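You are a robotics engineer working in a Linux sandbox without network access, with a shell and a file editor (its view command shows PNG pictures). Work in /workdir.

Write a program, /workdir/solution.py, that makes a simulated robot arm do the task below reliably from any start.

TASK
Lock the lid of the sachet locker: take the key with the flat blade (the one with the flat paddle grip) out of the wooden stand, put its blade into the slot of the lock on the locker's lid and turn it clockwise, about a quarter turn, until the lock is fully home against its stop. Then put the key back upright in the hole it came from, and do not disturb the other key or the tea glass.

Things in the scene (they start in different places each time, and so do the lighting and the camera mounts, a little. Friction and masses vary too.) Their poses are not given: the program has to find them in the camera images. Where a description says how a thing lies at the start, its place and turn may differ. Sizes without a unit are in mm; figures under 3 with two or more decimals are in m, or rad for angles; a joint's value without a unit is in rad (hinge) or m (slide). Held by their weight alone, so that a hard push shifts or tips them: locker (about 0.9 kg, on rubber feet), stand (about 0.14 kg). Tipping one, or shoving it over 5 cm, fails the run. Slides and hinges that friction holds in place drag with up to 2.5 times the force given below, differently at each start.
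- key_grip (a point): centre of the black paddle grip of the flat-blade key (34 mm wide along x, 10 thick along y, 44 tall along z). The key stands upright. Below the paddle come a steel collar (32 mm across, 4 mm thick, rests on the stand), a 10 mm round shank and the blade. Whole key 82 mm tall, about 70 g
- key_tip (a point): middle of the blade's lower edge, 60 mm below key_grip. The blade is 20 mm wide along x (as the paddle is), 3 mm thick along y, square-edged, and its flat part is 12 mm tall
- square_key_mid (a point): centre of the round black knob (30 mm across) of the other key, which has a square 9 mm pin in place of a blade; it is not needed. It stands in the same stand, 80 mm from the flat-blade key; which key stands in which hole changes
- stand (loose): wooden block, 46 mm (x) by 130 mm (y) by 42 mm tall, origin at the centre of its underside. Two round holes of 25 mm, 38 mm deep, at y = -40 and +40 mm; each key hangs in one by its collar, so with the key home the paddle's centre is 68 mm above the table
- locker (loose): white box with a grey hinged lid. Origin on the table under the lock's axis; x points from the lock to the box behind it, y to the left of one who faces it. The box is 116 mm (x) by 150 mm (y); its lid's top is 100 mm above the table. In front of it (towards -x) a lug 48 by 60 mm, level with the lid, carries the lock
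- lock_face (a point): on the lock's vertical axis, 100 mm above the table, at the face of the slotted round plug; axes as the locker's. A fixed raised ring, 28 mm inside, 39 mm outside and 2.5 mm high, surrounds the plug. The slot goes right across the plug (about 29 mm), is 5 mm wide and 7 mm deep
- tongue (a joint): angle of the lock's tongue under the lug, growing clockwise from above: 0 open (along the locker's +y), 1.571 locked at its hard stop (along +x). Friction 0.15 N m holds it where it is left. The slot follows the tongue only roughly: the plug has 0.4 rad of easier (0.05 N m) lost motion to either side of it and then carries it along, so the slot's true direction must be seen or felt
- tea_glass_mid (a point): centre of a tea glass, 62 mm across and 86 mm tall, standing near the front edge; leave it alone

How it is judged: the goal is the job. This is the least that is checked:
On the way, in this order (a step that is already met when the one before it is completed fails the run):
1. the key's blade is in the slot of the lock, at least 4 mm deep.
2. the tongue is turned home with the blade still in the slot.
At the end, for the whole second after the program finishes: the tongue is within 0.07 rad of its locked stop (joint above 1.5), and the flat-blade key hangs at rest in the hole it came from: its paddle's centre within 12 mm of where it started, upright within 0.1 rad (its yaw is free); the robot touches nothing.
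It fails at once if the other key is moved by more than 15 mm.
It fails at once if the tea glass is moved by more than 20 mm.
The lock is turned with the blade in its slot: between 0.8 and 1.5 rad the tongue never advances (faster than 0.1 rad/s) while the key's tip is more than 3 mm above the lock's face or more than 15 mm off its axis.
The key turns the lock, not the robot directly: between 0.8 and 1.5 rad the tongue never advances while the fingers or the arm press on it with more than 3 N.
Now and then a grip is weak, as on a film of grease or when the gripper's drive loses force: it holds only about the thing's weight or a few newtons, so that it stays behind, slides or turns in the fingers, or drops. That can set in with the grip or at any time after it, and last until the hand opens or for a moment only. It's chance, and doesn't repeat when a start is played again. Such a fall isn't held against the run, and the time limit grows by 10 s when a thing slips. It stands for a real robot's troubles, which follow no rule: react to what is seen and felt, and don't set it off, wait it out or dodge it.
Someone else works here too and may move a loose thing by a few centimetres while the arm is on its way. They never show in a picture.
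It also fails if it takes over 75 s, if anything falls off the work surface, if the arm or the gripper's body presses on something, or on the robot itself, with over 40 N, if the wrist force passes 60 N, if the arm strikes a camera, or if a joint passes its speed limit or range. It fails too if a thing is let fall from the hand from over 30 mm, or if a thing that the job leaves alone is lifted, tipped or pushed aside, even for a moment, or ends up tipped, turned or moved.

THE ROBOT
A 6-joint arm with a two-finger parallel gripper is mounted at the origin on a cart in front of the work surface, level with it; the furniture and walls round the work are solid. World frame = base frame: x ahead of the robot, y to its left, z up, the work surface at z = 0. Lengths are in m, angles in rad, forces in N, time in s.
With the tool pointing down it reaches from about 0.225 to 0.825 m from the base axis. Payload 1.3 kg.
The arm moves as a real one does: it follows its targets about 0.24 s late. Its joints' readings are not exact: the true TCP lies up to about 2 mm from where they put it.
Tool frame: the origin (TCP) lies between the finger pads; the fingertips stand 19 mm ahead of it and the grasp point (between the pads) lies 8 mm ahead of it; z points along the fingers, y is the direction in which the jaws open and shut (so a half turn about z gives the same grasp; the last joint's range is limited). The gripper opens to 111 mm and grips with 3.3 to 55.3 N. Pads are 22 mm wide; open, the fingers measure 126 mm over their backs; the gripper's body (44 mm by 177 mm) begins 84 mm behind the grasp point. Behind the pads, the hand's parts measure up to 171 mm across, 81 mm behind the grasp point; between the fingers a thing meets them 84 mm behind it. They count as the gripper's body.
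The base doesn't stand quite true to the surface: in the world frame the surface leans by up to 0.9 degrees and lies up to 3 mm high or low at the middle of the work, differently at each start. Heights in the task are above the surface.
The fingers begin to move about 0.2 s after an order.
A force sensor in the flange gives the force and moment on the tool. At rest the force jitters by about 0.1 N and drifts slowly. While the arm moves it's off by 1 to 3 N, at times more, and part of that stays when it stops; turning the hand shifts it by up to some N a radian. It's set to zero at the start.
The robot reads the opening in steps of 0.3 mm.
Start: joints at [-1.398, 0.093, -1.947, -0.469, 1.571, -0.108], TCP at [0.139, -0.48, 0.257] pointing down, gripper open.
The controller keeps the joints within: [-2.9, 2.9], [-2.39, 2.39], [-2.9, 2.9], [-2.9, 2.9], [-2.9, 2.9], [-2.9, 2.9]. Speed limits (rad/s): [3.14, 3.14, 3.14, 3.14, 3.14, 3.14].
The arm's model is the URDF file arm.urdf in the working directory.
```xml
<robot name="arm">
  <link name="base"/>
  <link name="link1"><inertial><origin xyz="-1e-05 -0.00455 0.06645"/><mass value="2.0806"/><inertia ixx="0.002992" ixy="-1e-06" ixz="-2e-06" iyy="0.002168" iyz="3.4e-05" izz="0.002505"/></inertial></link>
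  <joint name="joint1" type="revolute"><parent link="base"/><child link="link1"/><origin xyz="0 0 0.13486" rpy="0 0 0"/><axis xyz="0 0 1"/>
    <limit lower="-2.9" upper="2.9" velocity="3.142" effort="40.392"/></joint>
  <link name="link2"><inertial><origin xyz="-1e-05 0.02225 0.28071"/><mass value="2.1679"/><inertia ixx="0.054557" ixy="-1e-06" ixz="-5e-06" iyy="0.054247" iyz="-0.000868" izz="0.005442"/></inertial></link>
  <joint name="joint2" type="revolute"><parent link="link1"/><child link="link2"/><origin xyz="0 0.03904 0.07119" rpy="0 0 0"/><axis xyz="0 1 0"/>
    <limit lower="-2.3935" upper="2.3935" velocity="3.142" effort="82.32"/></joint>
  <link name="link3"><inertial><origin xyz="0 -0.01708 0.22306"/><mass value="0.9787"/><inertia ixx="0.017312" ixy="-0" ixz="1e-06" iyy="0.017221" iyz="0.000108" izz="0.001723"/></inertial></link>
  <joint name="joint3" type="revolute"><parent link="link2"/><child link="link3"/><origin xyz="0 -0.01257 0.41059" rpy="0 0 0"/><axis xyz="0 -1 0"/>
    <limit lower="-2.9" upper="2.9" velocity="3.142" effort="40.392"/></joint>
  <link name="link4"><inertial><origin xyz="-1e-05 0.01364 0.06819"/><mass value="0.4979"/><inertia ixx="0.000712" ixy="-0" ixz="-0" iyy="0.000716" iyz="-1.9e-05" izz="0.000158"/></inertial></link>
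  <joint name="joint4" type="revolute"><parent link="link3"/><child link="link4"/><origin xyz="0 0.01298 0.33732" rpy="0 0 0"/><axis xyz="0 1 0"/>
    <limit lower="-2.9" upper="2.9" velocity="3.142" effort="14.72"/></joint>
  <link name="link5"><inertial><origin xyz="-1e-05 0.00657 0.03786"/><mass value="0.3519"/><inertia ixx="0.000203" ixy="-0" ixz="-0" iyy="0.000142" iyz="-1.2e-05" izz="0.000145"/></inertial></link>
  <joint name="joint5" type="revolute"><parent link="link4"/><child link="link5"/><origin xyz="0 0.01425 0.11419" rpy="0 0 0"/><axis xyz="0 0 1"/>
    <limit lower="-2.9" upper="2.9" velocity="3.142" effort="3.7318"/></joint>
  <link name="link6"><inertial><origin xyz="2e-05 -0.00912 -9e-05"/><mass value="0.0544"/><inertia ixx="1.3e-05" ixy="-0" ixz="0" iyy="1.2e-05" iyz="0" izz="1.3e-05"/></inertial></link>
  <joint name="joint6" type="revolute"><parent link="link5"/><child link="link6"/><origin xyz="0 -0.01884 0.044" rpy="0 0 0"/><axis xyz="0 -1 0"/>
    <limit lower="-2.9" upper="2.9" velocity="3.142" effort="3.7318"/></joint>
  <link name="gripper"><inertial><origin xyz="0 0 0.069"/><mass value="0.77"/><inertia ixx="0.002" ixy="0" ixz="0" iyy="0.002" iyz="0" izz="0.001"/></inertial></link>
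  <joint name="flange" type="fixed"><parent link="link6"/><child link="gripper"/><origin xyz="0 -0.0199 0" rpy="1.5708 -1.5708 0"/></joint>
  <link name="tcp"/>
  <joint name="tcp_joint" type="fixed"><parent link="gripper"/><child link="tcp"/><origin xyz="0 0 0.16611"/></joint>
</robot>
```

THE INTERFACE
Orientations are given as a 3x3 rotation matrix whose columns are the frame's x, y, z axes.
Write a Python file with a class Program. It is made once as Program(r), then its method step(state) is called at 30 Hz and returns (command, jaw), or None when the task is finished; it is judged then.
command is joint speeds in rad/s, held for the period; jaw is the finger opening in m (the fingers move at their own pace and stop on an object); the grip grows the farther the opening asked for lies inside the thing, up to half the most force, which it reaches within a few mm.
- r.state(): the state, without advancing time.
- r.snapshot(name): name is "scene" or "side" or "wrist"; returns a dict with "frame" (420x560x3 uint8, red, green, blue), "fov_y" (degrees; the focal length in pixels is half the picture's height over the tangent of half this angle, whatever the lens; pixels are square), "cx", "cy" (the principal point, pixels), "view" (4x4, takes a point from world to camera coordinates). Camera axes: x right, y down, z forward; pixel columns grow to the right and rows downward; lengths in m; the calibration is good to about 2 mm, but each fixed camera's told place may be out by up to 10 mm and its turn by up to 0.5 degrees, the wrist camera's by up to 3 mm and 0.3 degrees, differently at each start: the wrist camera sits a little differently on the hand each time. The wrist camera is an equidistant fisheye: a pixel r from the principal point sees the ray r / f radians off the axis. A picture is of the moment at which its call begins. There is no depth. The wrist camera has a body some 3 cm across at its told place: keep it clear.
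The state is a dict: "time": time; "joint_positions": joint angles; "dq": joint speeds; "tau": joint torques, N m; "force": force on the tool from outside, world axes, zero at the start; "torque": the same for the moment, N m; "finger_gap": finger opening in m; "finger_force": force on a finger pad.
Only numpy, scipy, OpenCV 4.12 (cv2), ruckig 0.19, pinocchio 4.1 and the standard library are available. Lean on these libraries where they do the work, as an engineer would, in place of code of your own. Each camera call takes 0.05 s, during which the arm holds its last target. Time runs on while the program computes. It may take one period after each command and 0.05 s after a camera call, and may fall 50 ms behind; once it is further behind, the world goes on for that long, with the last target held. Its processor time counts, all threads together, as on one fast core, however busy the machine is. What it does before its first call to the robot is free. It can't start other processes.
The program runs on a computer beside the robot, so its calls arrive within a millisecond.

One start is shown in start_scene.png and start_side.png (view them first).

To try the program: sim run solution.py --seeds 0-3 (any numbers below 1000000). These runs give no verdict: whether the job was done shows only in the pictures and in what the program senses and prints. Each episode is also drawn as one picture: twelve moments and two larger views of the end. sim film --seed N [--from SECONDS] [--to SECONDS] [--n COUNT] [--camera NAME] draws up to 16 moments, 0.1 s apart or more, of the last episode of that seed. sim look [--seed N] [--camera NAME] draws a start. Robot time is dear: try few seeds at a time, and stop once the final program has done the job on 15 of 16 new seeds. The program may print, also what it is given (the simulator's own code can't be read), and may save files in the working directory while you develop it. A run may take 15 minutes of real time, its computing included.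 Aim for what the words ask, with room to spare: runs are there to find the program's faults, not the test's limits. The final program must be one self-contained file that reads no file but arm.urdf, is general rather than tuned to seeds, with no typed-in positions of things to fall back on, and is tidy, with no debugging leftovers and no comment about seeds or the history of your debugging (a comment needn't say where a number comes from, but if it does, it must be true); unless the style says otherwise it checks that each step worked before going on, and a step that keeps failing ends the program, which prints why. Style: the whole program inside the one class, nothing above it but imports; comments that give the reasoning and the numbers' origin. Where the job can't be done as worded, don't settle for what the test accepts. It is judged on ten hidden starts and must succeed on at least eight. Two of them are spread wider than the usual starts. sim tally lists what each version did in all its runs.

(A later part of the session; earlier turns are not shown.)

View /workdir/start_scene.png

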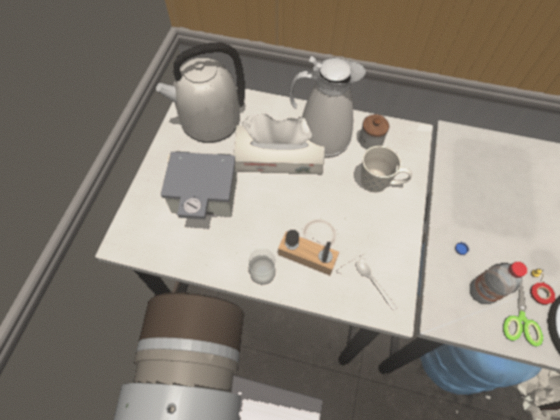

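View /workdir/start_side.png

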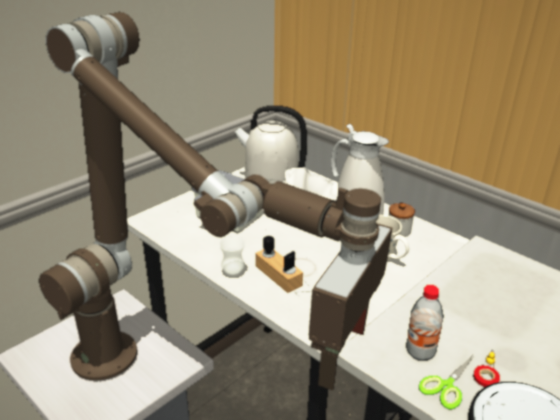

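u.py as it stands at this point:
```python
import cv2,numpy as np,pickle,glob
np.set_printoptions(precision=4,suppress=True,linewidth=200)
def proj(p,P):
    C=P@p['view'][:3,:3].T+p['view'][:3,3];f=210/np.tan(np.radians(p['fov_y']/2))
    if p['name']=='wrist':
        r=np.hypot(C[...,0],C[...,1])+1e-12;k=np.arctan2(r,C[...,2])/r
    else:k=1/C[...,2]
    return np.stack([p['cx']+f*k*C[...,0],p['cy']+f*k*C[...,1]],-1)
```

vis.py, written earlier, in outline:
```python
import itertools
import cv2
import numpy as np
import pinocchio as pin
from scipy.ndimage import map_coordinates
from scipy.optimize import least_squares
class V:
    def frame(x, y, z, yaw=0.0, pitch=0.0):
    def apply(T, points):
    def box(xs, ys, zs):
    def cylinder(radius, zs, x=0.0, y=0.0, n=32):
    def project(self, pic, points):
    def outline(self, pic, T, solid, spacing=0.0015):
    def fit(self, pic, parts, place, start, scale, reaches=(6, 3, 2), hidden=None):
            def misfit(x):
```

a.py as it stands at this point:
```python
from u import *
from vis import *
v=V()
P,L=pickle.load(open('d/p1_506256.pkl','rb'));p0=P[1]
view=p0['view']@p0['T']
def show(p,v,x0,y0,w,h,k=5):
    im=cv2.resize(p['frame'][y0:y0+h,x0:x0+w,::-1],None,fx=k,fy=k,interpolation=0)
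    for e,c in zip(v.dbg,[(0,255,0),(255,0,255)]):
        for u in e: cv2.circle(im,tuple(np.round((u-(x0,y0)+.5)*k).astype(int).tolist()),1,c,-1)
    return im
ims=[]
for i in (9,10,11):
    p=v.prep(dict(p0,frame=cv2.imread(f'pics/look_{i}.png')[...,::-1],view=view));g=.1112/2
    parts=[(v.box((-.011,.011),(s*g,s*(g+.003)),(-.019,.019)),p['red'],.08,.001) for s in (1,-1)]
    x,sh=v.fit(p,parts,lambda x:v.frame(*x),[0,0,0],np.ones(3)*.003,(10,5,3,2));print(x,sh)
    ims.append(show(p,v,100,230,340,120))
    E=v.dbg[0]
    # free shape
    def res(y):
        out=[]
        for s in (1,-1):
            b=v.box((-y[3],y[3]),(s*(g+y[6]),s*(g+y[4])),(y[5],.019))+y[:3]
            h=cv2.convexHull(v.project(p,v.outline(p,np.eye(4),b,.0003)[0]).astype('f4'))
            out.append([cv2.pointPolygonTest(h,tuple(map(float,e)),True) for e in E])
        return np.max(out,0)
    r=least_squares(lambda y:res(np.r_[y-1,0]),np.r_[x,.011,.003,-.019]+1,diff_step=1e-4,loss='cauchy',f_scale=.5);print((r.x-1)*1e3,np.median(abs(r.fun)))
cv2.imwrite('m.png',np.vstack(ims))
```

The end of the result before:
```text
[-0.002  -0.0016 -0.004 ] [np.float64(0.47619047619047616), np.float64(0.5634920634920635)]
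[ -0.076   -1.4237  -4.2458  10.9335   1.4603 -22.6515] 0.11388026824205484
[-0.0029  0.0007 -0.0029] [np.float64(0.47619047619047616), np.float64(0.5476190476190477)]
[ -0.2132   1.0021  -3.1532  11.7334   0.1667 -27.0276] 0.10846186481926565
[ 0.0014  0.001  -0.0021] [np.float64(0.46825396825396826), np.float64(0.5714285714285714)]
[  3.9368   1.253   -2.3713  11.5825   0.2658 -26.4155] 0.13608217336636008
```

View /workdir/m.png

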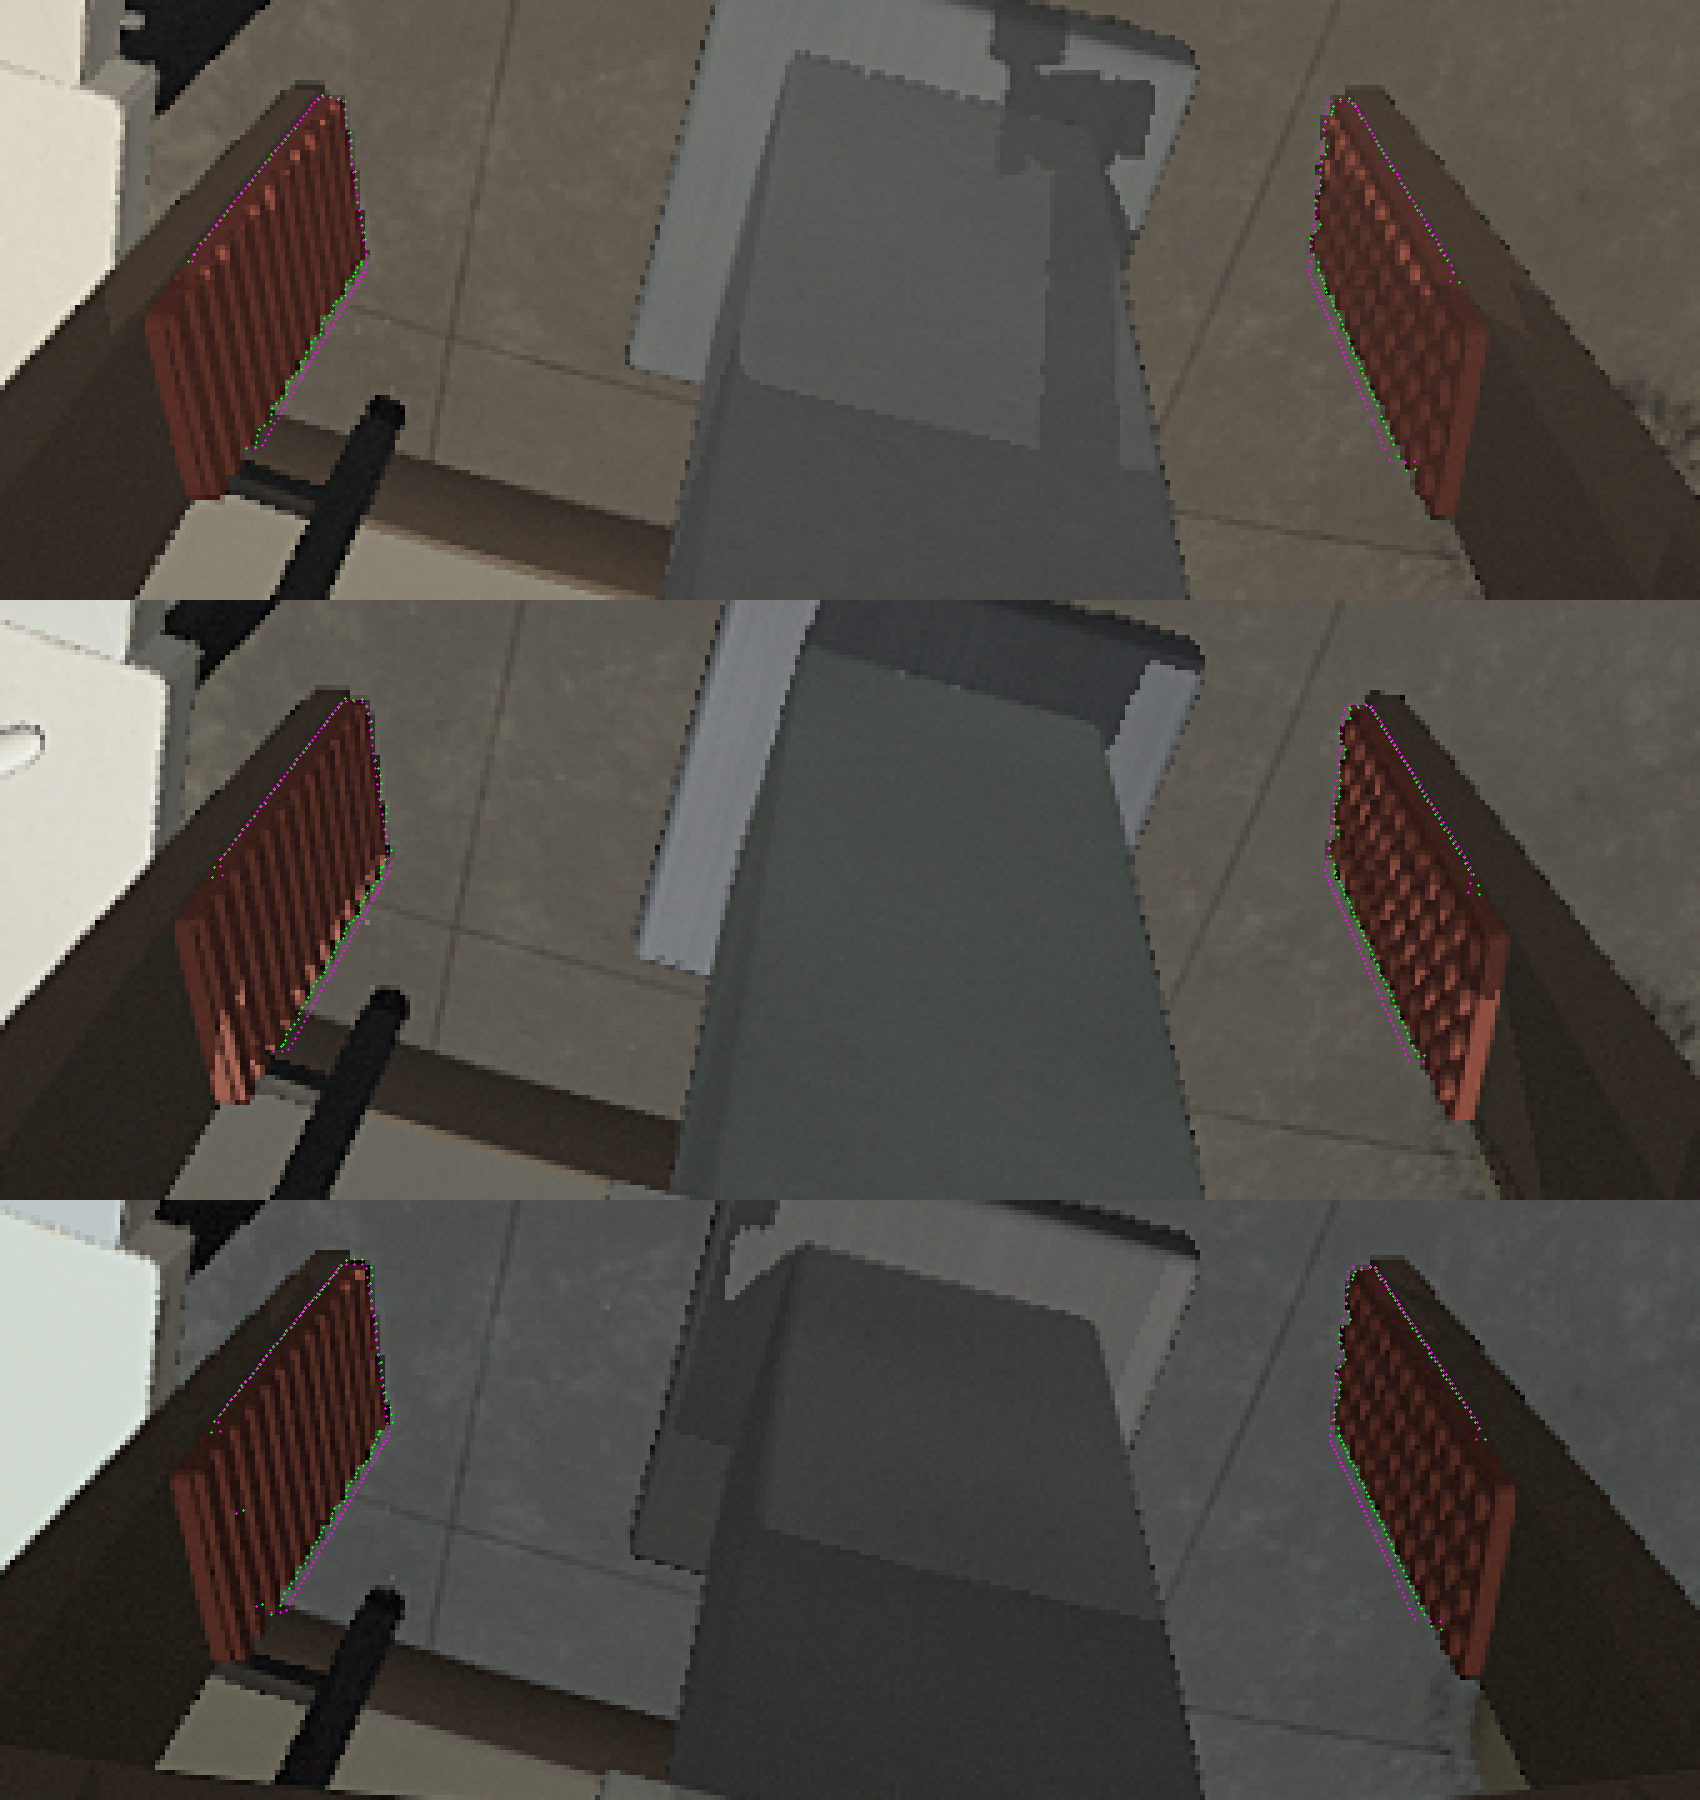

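```bash
cd /workdir; for s in 3 4 6 7 8 9 10 11 12; do sim look --seed $s --camera wrist >/dev/null; done; cat >> u.py <<'E'
def show(p,dbg,x0,y0,w,h,k=5):
    im=cv2.resize(p['frame'][y0:y0+h,x0:x0+w,::-1],None,fx=k,fy=k,interpolation=0)
    for e,c in zip(dbg,[(0,255,0),(255,0,255)]):
        for u in e: cv2.circle(im,tuple(np.round((u-(x0,y0)+.5)*k).astype(int).tolist()),1,c,-1)
    return im
E
cat > a.py <<'E'
from u import *
from vis import *
v=V()
P,L=pickle.load(open('d/p1_506256.pkl','rb'));p0=P[1]
view=p0['view']@p0['T'];g=.1112/2
ps=[v.prep(dict(p0,frame=cv2.imread(f'pics/look_{i}.png')[...,::-1],view=view)) for i in range(9,21)]
def pad(y,s): return np.vstack([v.box((-y[0],y[0]),(s*(g+y[5]),s*(g+y[2])),(y[3],)),v.box((-y[1],y[1]),(s*(g+y[5]),s*(g+y[2])),(y[4],))])
y=np.array([.011,.011,.003,-.027,.019,0]);X=np.zeros((len(ps),3))
for it in range(3):
  Es=[]
  for k,p in enumerate(ps):
    X[k],sh=v.fit(p,[(pad(y,s),p['red'],.08,.001) for s in (1,-1)],lambda x:v.frame(*x),[0,0,0],np.ones(3)*.003,(10,5,3,2));Es.append(v.dbg[0])
    if it==2:print(X[k]*1e3,np.array(sh))
  def res(z):
    z=z/1e3;y=z[:6];X=z[6:].reshape(-1,3);o=[]
    for p,x,E in zip(ps,X,Es):
        out=[]
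        for s in (1,-1):
            h=cv2.convexHull(v.project(p,v.outline(p,np.eye(4),pad(y,s)+x,.0003)[0]).astype('f4'))
            out.append([cv2.pointPolygonTest(h,tuple(map(float,e)),True) for e in E[::2]])
        o.append(np.max(out,0))
    return np.r_[np.concatenate(o),X.mean(0)*1e3,y[5]*1e4,(y[4]-.0185)*3e3]
  r=least_squares(lambda z:res(z-100),np.r_[y,X.ravel()]*1e3+100,diff_step=5e-4,loss='soft_l1',f_scale=.5,max_nfev=8);y=(r.x[:6]-100)/1e3;print(y*1e3,np.median(abs(r.fun)))
cv2.imwrite('m.png',show(p,v.dbg,100,230,340,120))
E
python3 a.py
```

View /workdir/m.png

```text
[ 10.3633  10.2262   2.6596 -28.1858  22.0375   0.1983] 0.14719218851108817
[  9.9422   9.8818   2.1647 -31.4548  18.155   -0.4369] 0.30259819098383584
[ 0.0751 -1.4622 -4.5584] [1.     0.9571]
[-0.9369  0.9051 -3.7409] [0.9929 0.9929]
[ 3.346   1.1918 -2.8103] [1.     0.9714]
[ 1.4226  0.6043 -5.2855] [1.     0.9714]
[ 1.7093  0.6217 -1.8358] [0.9929 0.9857]
[ 1.1985  1.4639 -6.2851] [0.9929 0.9714]
[ 1.0782 -0.1943 -4.671 ] [1.     0.9714]
[ 0.5847 -0.5428 -4.6671] [0.9857 0.9857]
[ 1.2911  1.7519 -4.8125] [0.9929 0.9857]
[-0.5051 -1.3323 -2.6785] [0.9929 0.9714]
[-1.1011  1.3903 -3.0838] [0.9857 0.9929]
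[ 2.2692  0.2378 -5.9518] [1.     0.9786]
[ 10.0937  10.0803   2.4311 -31.8232  18.6042   0.0261] 0.2726587704530206
```

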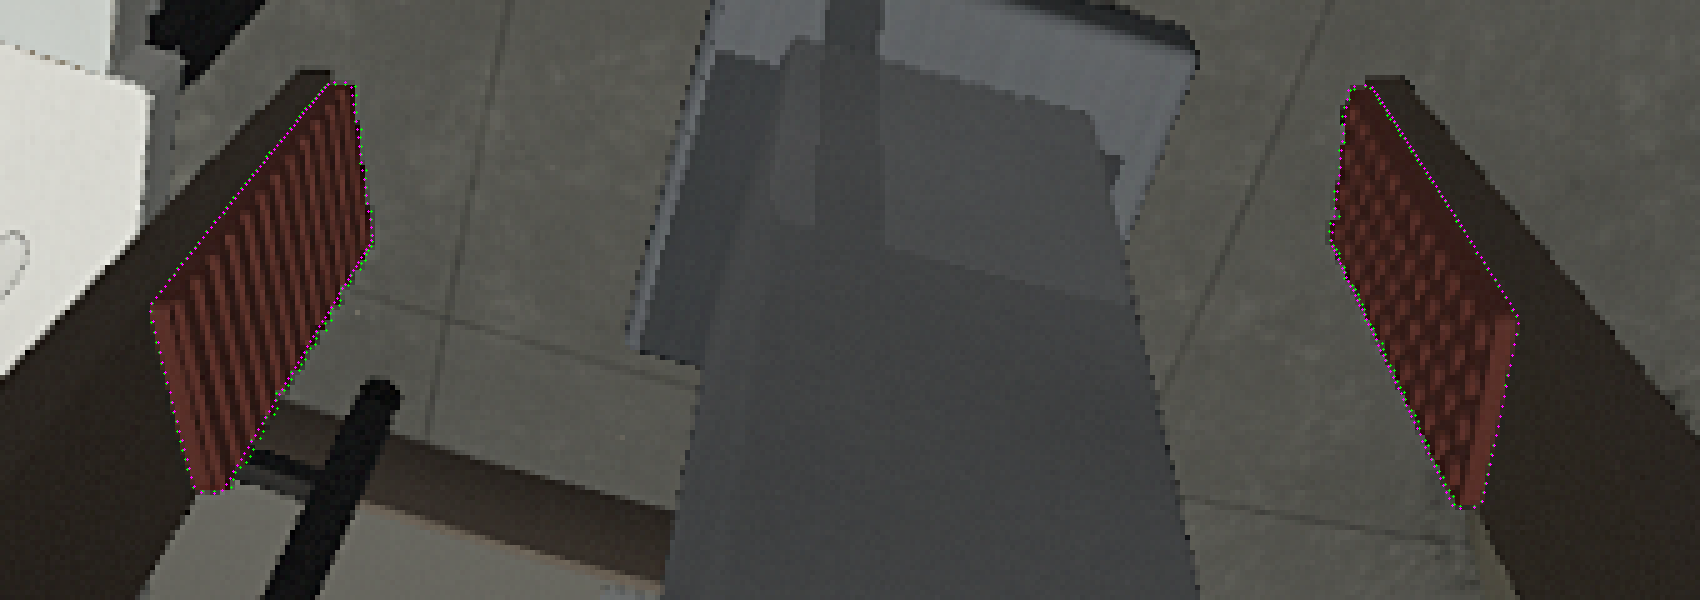

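```bash
cd /workdir; cat > a.py <<'E'
from u import *
from vis import *
v=V()
for f,lk in (('d/p1_536254.pkl',9),('d/p1_506256.pkl',10)):
  P,L=pickle.load(open(f,'rb'));p0=P[1]
  view=p0['view']@p0['T']
  ps=[(v.prep(dict(p0,frame=cv2.imread(f'pics/look_{lk}.png')[...,::-1],view=view)),.1112)]+[(v.prep(dict(P[i],view=view)),P[i]['st']['finger_gap']) for i in (1,5)]
  for off in (0,.0005,.001,.0015):
   for p,g in ps[:2]:
    g=g/2+off
    x,sh=v.fit(p,[(v.box((-.01,.01),(s*g,s*(g+.0025)),(-.032,.018)),p['red'],.08,.001) for s in (1,-1)],lambda x:v.frame(*x),[0,0,0],np.ones(3)*.003,(10,5,3,2));print(off,x*1e3,np.array(sh),np.linalg.norm(v.dbg[0]-v.dbg[1],axis=1).mean())
  # lock: ring + rivets by ray intersection
  for i in (5,6,7,9):
    p=v.prep(P[i]);g=dict([(9,(.4565,.2557,.1,.22)),(10,(.452,.2465,.1,-.2))])[lk]
    if lk==10 and i>5: g=(.4665,.2365,.1,-.2)
    if lk==9: g=(.4455,.256+(i>6)*.0,.1,.22)
    best=None
    for dx in np.arange(-.012,.0121,.006):
     for dy in np.arange(-.012,.0121,.006):
      x,sh=v.fit(p,[(v.cylinder(.0192,(.001,)),p['light'],.1,.002)],lambda x:v.frame(*x,.1),np.array(g[:2])+(dx,dy),np.ones(2)*.01)
      if best is None or sh[0]>best[1]:best=x,sh[0]
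    x=best[0]
    x3,sh=v.fit(p,[(v.cylinder(.0192,(.001,)),p['light'],.1,.002)],lambda x:v.frame(*x),[*x,.1],np.ones(3)*.02,(2,2))
    # rivets
    out=[]
    for s in (1,-1):
      c=v.apply(v.frame(*x,.1,g[3]),np.array([.12,s*.051,0]));X,Y=np.meshgrid(c[0]+np.arange(-.012,.012,.00025),c[1]+np.arange(-.012,.012,.00025))
      uv=v.project(p,np.stack([X,Y,X*0+.1],-1)).astype('f4');o=cv2.remap(p['light'],uv[...,0],uv[...,1],1);m=o>np.median(o)+.15
      out.append([X[m].mean(),Y[m].mean(),np.sqrt(m.sum()/np.pi)*.00025])
    out=np.array(out);print(i,best,x3,np.linalg.norm(out[0,:2]-out[1,:2]),np.linalg.norm(out[:,:2].mean(0)-x),out[:,2],p['T'][:3,3])
E
python3 a.py 2>/dev/null
```

```text
0 [-0.4523 -1.5251 -3.3148] [1.     0.9444] 0.3658170435458882
0 [-0.3091 -1.5904 -3.7572] [0.9514 0.9861] 0.3252020528318694
0.0005 [-1.0962 -1.613  -2.2967] [1.     0.9028] 0.39964774223236366
0.0005 [-1.7572 -1.7954 -1.4538] [0.9861 0.9444] 0.42866963987601464
0.001 [-1.7377 -1.7187 -1.3573] [0.9931 0.8472] 0.44964872749635404
0.001 [-3.2229 -2.0094  0.7086] [0.9792 0.7431] 0.5569639737018959
0.0015 [-2.3759 -1.8273 -0.4157] [0.9653 0.7292] 0.5203478808873692
0.0015 [-4.6793 -2.2103  2.8859] [0.9792 0.5347] 0.6965951297659914
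5 (array([0.4464, 0.2562]), np.float64(1.0)) [0.4451 0.2563 0.0962] 0.10106146746599691 0.1267383361086633 [0.003  0.0031] [0.4551 0.2576 0.2284]
6 (array([0.4464, 0.2561]), np.float64(0.96875)) [0.4457 0.2562 0.0985] 0.10119709857311425 0.1271334192443933 [0.0032 0.0032] [0.4554 0.2582 0.1586]
7 (array([0.4472, 0.2519]), np.float64(0.96875)) [0.4472 0.2517 0.0995] 0.10104490956536047 0.12664081707810143 [0.0031 0.0031] [0.4552 0.2585 0.1581]
9 (array([0.4471, 0.2521]), np.float64(0.78125)) [0.4469 0.2509 0.0966] 0.10108750494032666 0.12643058038667068 [0.0031 0.003 ] [0.4548 0.2584 0.1878]
0 [-1.4758  0.8518 -2.5178] [0.9931 0.9861] 0.3614456950374421
0 [-1.2216  0.8342 -3.0574] [0.9514 0.9722] 0.33946285283454775
0.0005 [-2.1454  0.769  -1.5381] [0.9931 0.9306] 0.4090364773068494
0.0005 [-2.7355  0.6791 -0.7032] [0.9722 0.9722] 0.4103981873004822
0.001 [-2.7881  0.676  -0.5592] [0.9861 0.8056] 0.47455544965441654
0.001 [-4.2425  0.5097  1.3944] [0.9861 0.7917] 0.5299682403121515
0.0015 [-3.4278  0.5818  0.4197] [0.9861 0.6458] 0.555105934854554
0.0015 [-5.698   0.3503  3.6107] [0.9583 0.625 ] 0.699071620015259
5 (array([0.4494, 0.2465]), np.float64(1.0)) [0.4476 0.2468 0.0938] 0.10166408599872227 0.12697260097643903 [0.0031 0.0033] [0.4555 0.2548 0.2302]
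6 (array([0.4662, 0.2375]), np.float64(1.0)) [0.4653 0.2374 0.0972] 0.10191089088410954 0.1276086270978774 [0.0033 0.0034] [0.4566 0.2558 0.1607]
7 (array([0.471 , 0.2348]), np.float64(0.90625)) [0.4709 0.2337 0.0979] 0.10000087272477684 0.127579399100651 [0.0035 0.0023] [0.4563 0.2557 0.1599]
9 (array([0.4706, 0.2349]), np.float64(0.875)) [0.4709 0.2336 0.0966] 0.10152933408892313 0.12769665065602606 [0.0034 0.0034] [0.4556 0.2558 0.1898]
```

```bash
cd /workdir; cat > solution.py <<'E'
import itertools

import cv2
import numpy as np
import pinocchio as pin
from ruckig import InputParameter, Ruckig, Trajectory
from scipy.ndimage import map_coordinates
from scipy.optimize import least_squares


class Program:
    class Failed(Exception):
        pass

    DT = 1 / 30
    FLIP = np.diag([1.0, -1.0, -1.0, 1.0])
    TIP = 0.060
    STAND_TOP = 0.042
    KEY_HOME = 0.068
    LOCK_TOP = 0.100
    RING = 0.019
    RIVET = (0.126, 0.050)
    GRIP = 0.002

    def __init__(self, r):
        self.r = r
        self.model = pin.buildModelFromUrdf("arm.urdf")
        self.data = self.model.createData()
        self.tcp = self.model.getFrameId("tcp")
        self.state = None
        self.history = []
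        self.q = None
        self.ref = None
        self.jaw = 0.111
        self.mount = np.zeros(3)
        self.held = None
        self.paddle = np.vstack([self.box((-x, x), (-y, y), (-z, z)) for x, y, z in
                                 [(.017, .003, .020), (.015, .005, .020), (.015, .003, .022)]])
        self.collar = self.cylinder(0.016, (-0.026, -0.022))
        self.script = self.job()

    def step(self, state):
        self.state = state
        self.history.append(state)
        try:
            q = next(self.script)
        except StopIteration:
            return None
        except self.Failed as why:
            print(f"Stopped at {state['time']:.1f} s: {why}")
            return None
        if q is None:
            return np.zeros(6), self.jaw
        speed = np.clip((q - self.q) / self.DT, -2.6, 2.6)
        self.q = self.q + speed * self.DT
        return speed, self.jaw

    def say(self, text):
        print(f"{self.state['time']:5.1f} s  {text}")

    # ---- geometry

    @staticmethod
    def frame(x, y, z, yaw=0.0, pitch=0.0):
        T = np.eye(4)
        T[:3, :3] = pin.rpy.rpyToMatrix(0.0, float(pitch), float(yaw))
        T[:3, 3] = x, y, z
        return T

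    @staticmethod
    def apply(T, points):
        return points @ T[:3, :3].T + T[:3, 3]

    @staticmethod
    def box(xs, ys, zs):
        return np.array(list(itertools.product(xs, ys, zs)), float)

    @staticmethod
    def cylinder(radius, zs, x=0.0, y=0.0, n=32):
        a = np.arange(n) * 2 * np.pi / n
        return np.vstack([np.c_[x + radius * np.cos(a), y + radius * np.sin(a), np.full(n, z)] for z in zs])

    @staticmethod
    def nearest(angle, to, period=np.pi):
        return angle + period * np.round((to - angle) / period)

    # ---- arm

    def hand(self, q):
        pin.framesForwardKinematics(self.model, self.data, q)
        return self.data.oMf[self.tcp].homogeneous @ self.FLIP

    def here(self):
        T = self.hand(self.state["joint_positions"])
        yaw = np.arctan2(-T[0, 1], T[1, 1])
        if self.ref is not None:
            yaw = self.nearest(yaw, self.ref[3], 2 * np.pi)
        return np.r_[T[:3, 3], yaw, np.arctan2(-T[2, 0], T[2, 2])]

    def aim(self, pose):
        goal, q = self.frame(*pose), self.q.copy()
        for _ in range(8):
            T = self.hand(q)
            error = np.r_[goal[:3, 3] - T[:3, 3], pin.log3(goal[:3, :3] @ T[:3, :3].T)]
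            if np.abs(error).max() < 1e-6:
                break
            J = pin.computeFrameJacobian(self.model, self.data, q, self.tcp, pin.LOCAL_WORLD_ALIGNED)
            q += np.linalg.solve(J, error)
        else:
            raise self.Failed("a pose is out of the arm's reach")
        if np.any(np.abs(q) > self.model.upperPositionLimit - 0.03):
            raise self.Failed("a pose is beyond a joint's range")
        self.ref = np.array(pose, float)
        return q

    def wait(self, seconds):
        for _ in range(round(seconds / self.DT)):
            yield None

    def settle(self):
        for _ in range(30):
            if np.abs(self.here() - self.ref)[:3].max() < 0.0005 and abs(self.here()[3] - self.ref[3]) < 0.004:
                break
            yield None

    def move(self, pose, speed=0.35, spin=1.8, stop=None):
        plan, path = InputParameter(5), Trajectory(5)
        plan.current_position, plan.target_position = list(self.ref), list(pose)
        plan.max_velocity = [speed] * 3 + [spin] * 2
        plan.max_acceleration = [0.9] * 3 + [5.0] * 2
        plan.max_jerk = [8.0] * 3 + [40.0] * 2
        plan.synchronization = type(plan.synchronization).Phase
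        Ruckig(5).calculate(plan, path)
        for t in np.arange(self.DT, path.duration + self.DT, self.DT):
            yield self.aim(path.at_time(min(t, path.duration))[0])
            if stop and stop():
                return False
        return True

    def feel(self, name, ticks):
        return np.mean([s[name] for s in self.history[-ticks:]], axis=0)

    def lower(self, z, speed, limit):
        zero = self.feel("force", 5)[2]
        touch = lambda: self.feel("force", 2)[2] - zero > limit
        if (yield from self.move(np.r_[self.ref[:2], z, self.ref[3:]], speed, stop=touch)):
            for _ in range(12):
                if touch():
                    break
                yield None
        if not touch():
            return None
        z = self.here()[2]
        yield self.aim(np.r_[self.ref[:2], z, self.ref[3:]])
        return z

    def lift(self, z, speed=0.2):
        yield from self.move(np.r_[self.ref[:2], z, self.ref[3:]], speed)

    def set_jaw(self, gap):
        self.jaw = gap
        yield from self.wait(0.35)
        for _ in range(45):
            if abs(self.state["finger_gap"] - self.history[-3]["finger_gap"]) < 0.0002:
                break
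            yield None

    # ---- pictures

    def snap(self, name):
        state = self.r.state()
        pic = dict(self.r.snapshot(name))
        pic["fisheye"] = name == "wrist"
        pic["hand"] = self.hand(state["joint_positions"])
        pic["gap"] = state["finger_gap"]
        return self.develop(pic)

    def develop(self, pic):
        pic["focal"] = pic["frame"].shape[0] / 2 / np.tan(np.radians(pic["fov_y"]) / 2)
        r, g, b = cv2.split(np.float32(pic["frame"]))
        pic["light"] = np.log(np.maximum(np.maximum(r, g), b) + 10)
        pic["wood"] = (r + g - 2 * b) / (r + g + 2 * b + 40)
        pic["red"] = (r - g) / (r + g + 10)
        if pic["fisheye"]:
            H = pic["hand"]
            pic["view"] = pic["view"] @ H @ self.frame(*self.mount) @ np.linalg.inv(H)
            half = pic["gap"] / 2
            solids = [self.box((-0.06, 0.024), (-0.09, 0.09), (0.075,))]
            for s in (1, -1):
                solids.append(np.vstack([self.box((-.012, .012), (s * (half - .001), s * (half + .008)), (-.020,)),
                                         self.box((-.014, .014), (s * (half - .001), s * (half + .016)), (.075,))]))
            for solid in solids:
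                self.hide(pic, H, solid)
        return pic

    def hide(self, pic, T, solid):
        mask = np.zeros(pic["light"].shape, np.uint8)
        uv = self.project(pic, self.apply(T, self.outline(pic, T, solid, 0.005)[0]))
        cv2.fillPoly(mask, [np.int32(np.round(uv))], 1)
        mask = cv2.dilate(mask, None) > 0
        pic["light"][mask] = pic["wood"][mask] = np.nan

    def project(self, pic, points):
        c = self.apply(pic["view"], points)
        if pic["fisheye"]:
            r = np.hypot(c[..., 0], c[..., 1]) + 1e-12
            scale = np.arctan2(r, c[..., 2]) / r
        else:
            scale = 1 / c[..., 2]
        return c[..., :2] * (pic["focal"] * scale)[..., None] + (pic["cx"], pic["cy"])

    def sample(self, field, uv):
        return map_coordinates(field, (uv[..., 1], uv[..., 0]), order=1, cval=np.nan)

    def outline(self, pic, T, solid, spacing):
        c = self.apply(pic["view"] @ T, solid)
        hull = solid[cv2.convexHull(np.float32(c[:, :2] / c[:, 2:]), returnPoints=False)[:, 0]]
        points, along = [], []
        for a, b in zip(hull, np.roll(hull, -1, 0)):
            length = np.linalg.norm(b - a)
            n = max(1, int(length / spacing))
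            points.append(a + (np.arange(n)[:, None] + 0.5) / n * (b - a))
            along.append(np.tile((b - a) / length, (n, 1)))
        return np.vstack(points), np.vstack(along)

    def fit(self, pic, parts, place, start, scale, reaches=(6, 3, 2)):
        x = start = np.array(start, float)
        for reach in reaches:
            T = place(x)
            offsets = np.arange(-reach - 1, reach + 1.01, 0.25)
            found, shares = [], []
            for solid, field, contrast, spacing in parts:
                points, along = self.outline(pic, T, solid, spacing)
                uv = self.project(pic, self.apply(T, points))
                t = self.project(pic, self.apply(T, points + 1e-4 * along)) - uv
                normal = t[:, ::-1] * (1, -1) / np.linalg.norm(t, axis=1)[:, None]
                profile = self.sample(field, uv[:, None] + offsets[:, None] * normal[:, None])
                fall = profile[:, :-8] - profile[:, 8:]
                seen = np.isfinite(fall).all(1)
                fall = np.nan_to_num(fall)
                best = fall.max(1, keepdims=True)
                near = np.abs(np.arange(fall.shape[1]) - fall.argmax(1)[:, None]) <= 5
                weight = np.maximum(fall - 0.6 * best, 0) * near + 1e-12
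                shift = weight @ offsets[4:-4] / weight.sum(1)
                good = seen & (best[:, 0] > contrast)
                found.append((points[good], normal[good], (uv + shift[:, None] * normal)[good]))
                shares.append((good & (np.abs(shift) < 1.2)).sum() / max(seen.sum(), len(seen) / 3))
            points, normal, edge = map(np.vstack, zip(*found))

            def misfit(x):
                gap = self.project(pic, self.apply(place(x), points)) - edge
                return np.r_[(gap * normal).sum(1), 0.3 * (x - start) / scale]

            x = least_squares(misfit, x, x_scale=scale, loss="cauchy", f_scale=0.25 * reach, max_nfev=6).x
        self.dbg = (edge, self.project(pic, self.apply(place(x), points)))
        return x, np.array(shares)

    def search(self, pic, poses, bright, dark):
        c, s = np.cos(poses[:, 3:]), np.sin(poses[:, 3:])
        values = []
        for p in (bright, dark):
            world = np.stack([c * p[:, 0] - s * p[:, 1], s * p[:, 0] + c * p[:, 1], 0 * c + p[:, 2]], -1)
            values.append(self.sample(pic["light"], self.project(pic, world + poses[:, None, :3])))
        return np.nan_to_num(np.clip((values[0] - values[1]) / 0.15, -1, 1)).mean(1)

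    @staticmethod
    def grid(*axes):
        return np.stack(np.meshgrid(*axes, indexing="ij"), -1).reshape(-1, len(axes))

    # ---- finding things

    def calibrate(self):
        pic = self.snap("wrist")
        half = pic["gap"] / 2
        pads = [(self.box((-.01, .01), (s * half, s * (half + .0025)), (-.015, .035)), pic["red"], 0.08, 0.001)
                for s in (1, -1)]
        shift, shares = self.fit(pic, pads, lambda x: pic["hand"] @ self.frame(*x), np.zeros(3),
                                 np.full(3, 0.003), (10, 5, 3, 2))
        self.say(f"mount {shift*1e3} {shares}")
        if shares.min() < 0.6:
            raise self.Failed("the wrist camera doesn't see the finger pads")
        self.mount = shift

    def spot_stand(self, pic, xs, ys):
        step = xs[1] - xs[0]
        plan = self.sample(pic["wood"], self.project(pic, self.grid(xs, ys, [0.03]))).reshape(len(xs), len(ys))
        lit = self.sample(pic["red"], self.project(pic, self.grid(xs, ys, [0.03]))).reshape(len(xs), len(ys))
        wood = np.uint8((plan > 0.17) & (lit < 0.2))
        wood = cv2.morphologyEx(wood, cv2.MORPH_OPEN, np.ones((3, 3)))
        count, labels = cv2.connectedComponents(cv2.dilate(wood, np.ones((round(0.014 / step),) * 2)))
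        best = None
        for k in range(1, count):
            i, j = np.nonzero((labels == k) & (wood > 0))
            centre, (a, b), angle = cv2.minAreaRect(np.float32(np.c_[xs[i], ys[j]] * 1000))
            yaw = np.radians(angle) + (np.pi / 2 if a > b else 0)
            miss = abs(max(a, b) - 135) + abs(min(a, b) - 55)
            if miss < 50 and (best is None or miss < best[0]):
                best = miss, np.r_[np.array(centre) / 1000, 0.0, self.nearest(yaw, 0.0)]
        return best and best[1]

    def spot_locker(self, pic):
        poses = self.grid(np.arange(0.22, 0.68, 0.003), np.arange(-0.35, 0.5, 0.003), [self.LOCK_TOP], [0.0])
        ring = self.search(pic, poses, self.cylinder(0.015, [0], n=12), self.cylinder(0.023, [0], n=12))
        places = poses[np.argsort(-ring)[:150]]
        yaws = np.arange(-np.pi, np.pi, 0.1)
        poses = np.repeat(places, len(yaws), 0)
        poses[:, 3] = np.tile(yaws, len(places))
        lid = np.vstack([self.box((.035, .06, .085, .11, .135), (-.066, -.033, 0, .033, .066), [0]),
                         self.box((-.018, .018), (-.024, .024), [0])])
        rim = np.vstack([self.box((.035, .06, .085, .11, .135), (-.066, .066), [0]),
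                         self.box([.035], (-.06, -.045, .045, .06), [0]), self.box((-.015, .005), (-.025, .025), [0])])
        beyond = np.vstack([self.box((.035, .06, .085, .11, .135), (-.088, .088), [0]),
                            self.box([.012], (-.06, -.045, .045, .06), [0]), self.box((-.015, .005), (-.04, .04), [0])])
        score = (self.search(pic, poses, np.resize(self.cylinder(0.014, [0], n=12), lid.shape), lid)
                 + self.search(pic, poses, beyond, rim) + np.repeat(np.sort(ring)[::-1][:150], len(yaws)))
        self.dbg = score
        return poses[score.argmax()] - (0, 0, self.LOCK_TOP, 0), score.max()

    def see_stand(self, pic, guess):
        span = np.arange(-0.14, 0.14, 0.002)
        rough = self.spot_stand(pic, guess[0] + span, guess[1] + span)
        block = [(self.box((-.023, .023), (-.065, .065), (0, self.STAND_TOP)), pic["wood"], 0.06, 0.002)]
        starts = [guess] if rough is None else [np.r_[rough[:2], guess[2], self.nearest(rough[3], guess[3])], guess]
        for start in starts:
            pose, share = self.fit(pic, block, lambda x: self.frame(*x), start, np.array([.01, .01, .003, .1]),
                                   (12, 6, 3, 2))
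            self.say(f"stand {pose} {share}")
            if share[0] > 0.55:
                return pose
        return None

    def hole(self, side):
        return self.apply(self.frame(*self.stand), np.array([0, 0.04 * side, self.KEY_HOME]))

    def see_key(self, pic, place, yaws):
        parts = [(self.paddle, -pic["light"], 0.25, 0.002)]
        fits = [self.fit(pic, parts, lambda x: self.frame(x[0], x[1], place[2], x[2]), [*place[:2], yaw],
                         np.array([.005, .005, .3]), (10, 5, 3, 2)) for yaw in yaws]
        x, share = max(fits, key=lambda f: f[1][0])
        self.say(f"key {x} {[f[1] for f in fits]} off {(x[:2]-place[:2])*1e3}")
        return np.r_[x[:2], place[2], x[2]], share[0]

    def see_lock(self, pic, guess):
        span = np.arange(-0.075, 0.075, 0.002)
        poses = self.grid(guess[0] + span, guess[1] + span, [guess[2]], [0.0])
        score = self.search(pic, poses, self.cylinder(0.0165, [0], n=20), self.cylinder(0.0215, [0], n=20))
        x, y, z, _ = poses[score.argmax()]
        s0 = score.max()
        rx, ry = self.RIVET
        poses = self.grid([x], [y], z + np.arange(-.006, .0061, .003), guess[3] + np.arange(-0.7, 0.7, 0.01))
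        around = np.vstack([self.cylinder(0.0065, [0], rx, s * ry, 8) for s in (1, -1)])
        score = self.search(pic, poses, np.repeat(self.box([rx], (ry, -ry), [0]), 8, 0), around)
        start = np.r_[x, y, z, poses[score.argmax(), 3]]
        parts = [(self.cylinder(self.RING, [0.001]), pic["light"], 0.1, 0.002)]
        parts += [(self.cylinder(0.003, [0], rx, s * ry, 12), pic["light"], 0.1, 0.002) for s in (1, -1)]
        pose, shares = self.fit(pic, parts, lambda x: self.frame(*x), start, np.array([.01, .01, .002, .1]), (4, 3, 2))
        self.say(f"lock {pose} {shares} {s0:.2f} {score.max():.2f}")
        if shares[0] < 0.6 or shares[1:].max() < 0.5:
            return None
        return pose

    def see_slot(self, pic, lock):
        poses = self.grid([lock[0]], [lock[1]], [lock[2]], np.arange(0, np.pi, 0.03))
        along = np.linspace(-0.011, 0.011, 12)
        score = self.search(pic, poses, self.box(along, (-.0045, .0045), [0]), self.box(along, (-.001, .001), [0]))
        slot = [(self.box((-.0135, .0135), (-.0025, .0025), [0]), -pic["light"], 0.1, 0.001)]
        place = lambda x: self.frame(*lock[:3], x[0]) @ self.frame(0, x[1], 0)
        x, share = self.fit(pic, slot, place, [poses[score.argmax(), 3], 0], np.array([.1, .001]), (3, 2, 2))
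        self.say(f"slot {x} {share} rel {self.nearest(x[0]-lock[3]-np.pi/2,-1):.3f}")
        return np.r_[place(x)[:3, 3], x[0]] if share[0] > 0.45 else None

    # ---- the job

    def over(self, place, yaw, z, back=0.0):
        return np.r_[place[0] - back * np.cos(yaw), place[1] - back * np.sin(yaw), z, yaw, 0.0]

    def view(self, pose, **how):
        yield from self.move(pose, **how)
        yield from self.settle()
        return self.snap("wrist")

    def job(self):
        self.calibrate()
        pic = self.snap("scene")
        self.stand = self.spot_stand(pic, np.arange(0.22, 0.7, 0.003), np.arange(-0.4, 0.5, 0.003))
        locker, score = self.spot_locker(pic)
        self.say(f"{self.stand} {locker} {score}")
        yield from self.wait(0.4)
        self.q = self.state["joint_positions"].copy()
        self.ref = self.here()
        self.jaw = 0.045
        pic = yield from self.view(self.over(self.stand, self.stand[3], 0.21))
        self.stand = self.see_stand(pic, self.stand)
        keys = {s: self.see_key(pic, self.hole(s), self.stand[3] + np.array([0, -.5, .5])) for s in (1, -1)}
        side = max(keys, key=lambda s: keys[s][1])
        key = keys[side][0]
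        pic = yield from self.view(self.over(key, key[3], key[2] + 0.058, 0.01))
        self.stand = self.see_stand(pic, self.stand)
        key, _ = self.see_key(pic, self.hole(side), [key[3]])
        yield from self.move(self.over(key, key[3], key[2] + 0.05))
        yield from self.settle()
        z = yield from self.lower(key[2] + self.GRIP, 0.06, 5)
        yield from self.settle()
        self.say(f"down {z}")
        self.snap("wrist")
        yield from self.set_jaw(0.0)
        self.snap("wrist")
        yield from self.lift(0.14, 0.1)
        yield from self.view(np.r_[self.ref[:2], 0.19, self.ref[3:]])
        lock = locker + (0, 0, self.LOCK_TOP, 0)
        pic = yield from self.view(self.over(lock, lock[3], 0.19, 0.03))
        lock = self.see_lock(pic, lock)
        slot = self.see_slot(pic, lock)
        yaw = self.nearest(slot[3], lock[3] + np.pi / 2)
        pic = yield from self.view(self.over(lock, yaw, lock[2] + 0.08, 0.03))
        lock = self.see_lock(pic, lock)
        slot = self.see_slot(pic, lock)
        yaw = self.nearest(slot[3], yaw)
        yield from self.view(self.over(slot, yaw, lock[2] + 0.069))
        z = yield from self.lower(lock[2] + 0.05, 0.012, 3)
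        self.say(f"touch depth {(lock[2] + 0.062 - z)*1e3}")
        yield from self.view(np.r_[self.ref[:2], z + 0.001, self.ref[3:]])
        if lock[2] + 0.062 - z > 0.0035:
            zero = self.feel("torque", 5)[2]
            yield from self.move(np.r_[self.ref[:3], lock[3] - 0.4 - 0.25, 0], spin=0.6, stop=lambda: self.feel("torque", 2)[2] - zero > 0.5)
            yield from self.wait(0.4)
            self.say(f"turned {self.here()[3]-lock[3]}")
            self.snap("wrist")
            yield from self.view(self.here() + (0, 0, 0, 0.15, 0))
        yield from self.lift(0.19)
        pic = yield from self.view(self.over(lock, self.ref[3], 0.19, 0.03))
        lock2 = self.see_lock(pic, lock)
        self.see_slot(pic, lock2)
        pic = yield from self.view(self.over(key, key[3], 0.19, 0.03))
        self.stand = self.see_stand(pic, self.stand)
        pic = yield from self.view(self.over(self.hole(side), key[3], 0.125, 0.0))
        z = yield from self.lower(key[2] + 0.008, 0.04, 3)
        z = yield from self.lower(key[2] - 0.006, 0.012, 3)
        self.say(f"seat {(z-key[2]-self.GRIP)*1e3}")
        yield from self.set_jaw(0.04)
        pic = yield from self.view(np.r_[self.ref[:2], 0.14, self.ref[3:]])
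        self.see_key(pic, self.hole(side), [key[3]])
E
cat > tail.py <<'E'


import pickle
np.set_printoptions(precision=4,suppress=True,linewidth=200)
_P=Program
class Program(_P):
    def __init__(s,r):
        s.pics=[];s.log=[];super().__init__(r)
    def develop(s,pic):
        s.pics.append(dict(pic,t=s.state['time'],mount=s.mount.copy(),held=getattr(s,'held',None)));return super().develop(pic)
    def step(s,st):
        try: out=super().step(st)
        except Exception:
            import traceback;traceback.print_exc();print(traceback.format_exc());out=None
        s.log.append((st,None if s.ref is None else s.ref.copy(),s.here(),s.jaw))
        if out is None or st['time']>72 and not hasattr(s,'sv'):
            import glob;s.sv=1
            n='d/r_%08x.pkl'%(int(s.pics[0]['frame'].astype('i8').sum())%2**32);print(n)
            pickle.dump((s.pics,s.log),open(n,'wb'))
        return out
E
cat > dev.sh <<'E'
cat solution.py tail.py > dev.py; sim run dev.py --seeds $1
E
sh dev.sh 1-2
```

```text
seed 1: ran (33.22 s, 0.17 s of it while the program computed)
  peaks (forces smoothed over 0.04 s; joint_speed as a share of its limit): {'wrist_N': 5.78, 'joint_speed': 0.61}
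  printed:
      0.0 s  mount [-0.4462  1.522   0.326 ] [0.9444 1.    ]
      0.0 s  [ 0.5508 -0.0375  0.      0.1799] [0.448  0.253  0.     0.1584] 2.5765931606292725
      3.4 s  stand [ 0.5511 -0.0375  0.0008  0.1731] [0.9083]
      3.4 s  key [0.5451 0.0021 0.1838] [array([1.]), array([1.]), array([1.])] off [0.8691 0.2352]
      3.4 s  key [ 0.5515 -0.0823 -0.2468] [array([0.3625]), array([0.4304]), array([0.425])] off [-6.468  -5.3897]
      5.2 s  stand [ 0.5512 -0.0377  0.0005  0.1741] [0.851]
      5.2 s  key [0.5452 0.0016 0.1862] [array([1.])] off [ 1.0014 -0.0515]
      9.0 s  down None
     14.5 s  lock [0.4478 0.2543 0.1006 0.2219] [1. 1. 1.] 1.00 1.00
     14.5 s  slot [1.7812 0.0001] [0.9688] rel -0.012
     16.9 s  lock [0.4491 0.2531 0.1008 0.224 ] [0.9688 1.     1.    ] 0.93 1.00
     16.9 s  slot [ 1.7768 -0.0001] [0.9375] rel -0.018
     19.5 s  touch depth -9.334909973605615
     22.6 s  lock [0.449  0.2531 0.1007 0.2239] [0.9688 1.     1.    ] 0.94 1.00
     22.6 s  slot [ 1.7762 -0.0001] [0.9219] rel -0.018
     25.1 s  stand [ 0.549  -0.0371 -0.0007  0.2047] [0.9083]
     29.6 s  seat 8.30042345293461
     31.9 s  key [0.5391 0.0048 0.1825] [array([1.])] off [-1.8282  2.7623]
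    d/r_04136268.pkl
seed 2: ran (33.82 s, 0.17 s of it while the program computed)
  peaks (forces smoothed over 0.04 s; joint_speed as a share of its limit): {'wrist_N': 4.53, 'joint_speed': 0.63}; upsets: ['locker was moved 19 mm at 13.5 s']
  printed:
      0.0 s  mount [-1.4725 -0.8563 -0.4773] [0.9861 0.9931]
      0.0 s  [ 0.5199 -0.0759  0.     -0.2368] [ 0.454   0.256   0.     -1.0416] 2.301565647125244
      3.3 s  stand [ 0.5293 -0.0854 -0.0007 -0.2395] [0.922]
      3.3 s  key [ 0.5334 -0.0418  0.0792] [array([0.4125]), array([0.225]), array([0.425])] off [-5.4404  4.7086]
      3.3 s  key [ 0.5198 -0.1248 -0.4187] [array([1.]), array([1.]), array([1.])] off [-0.0714 -0.5847]
      5.2 s  stand [ 0.53   -0.0852 -0.0002 -0.2386] [0.8614]
      5.2 s  key [ 0.5198 -0.1244 -0.4411] [array([0.9])] off [-0.7103 -0.3939]
      8.9 s  down None
     14.8 s  lock [ 0.4687  0.239   0.1012 -0.9658] [0.9688 1.     0.    ] 1.00 0.50
     14.8 s  slot [ 1.1061 -0.    ] [0.9062] rel 0.501
     17.6 s  lock [ 0.4695  0.2376  0.1017 -0.9699] [1. 1. 0.] 1.00 0.54
     17.6 s  slot [1.1042 0.    ] [0.9375] rel 0.503
     20.1 s  touch depth -13.459377679132384
     23.2 s  lock [ 0.4694  0.2376  0.1015 -0.968 ] [1. 1. 0.] 1.00 0.53
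     23.2 s  slot [ 1.1075 -0.    ] [0.9531] rel 0.505
     25.7 s  stand [ 0.5279 -0.0848 -0.0004 -0.2776] [0.9037]
     30.2 s  seat 10.93246550905386
     32.5 s  key [ 0.5143 -0.1255 -0.46  ] [array([0.9375])] off [-2.6514 -2.2217]
    d/r_03eaea44.pkl
seed 1 drawn, picture: /workdir/pics/film_5_1.png
seed 2 drawn, picture: /workdir/pics/film_5_2.png
2 run
```

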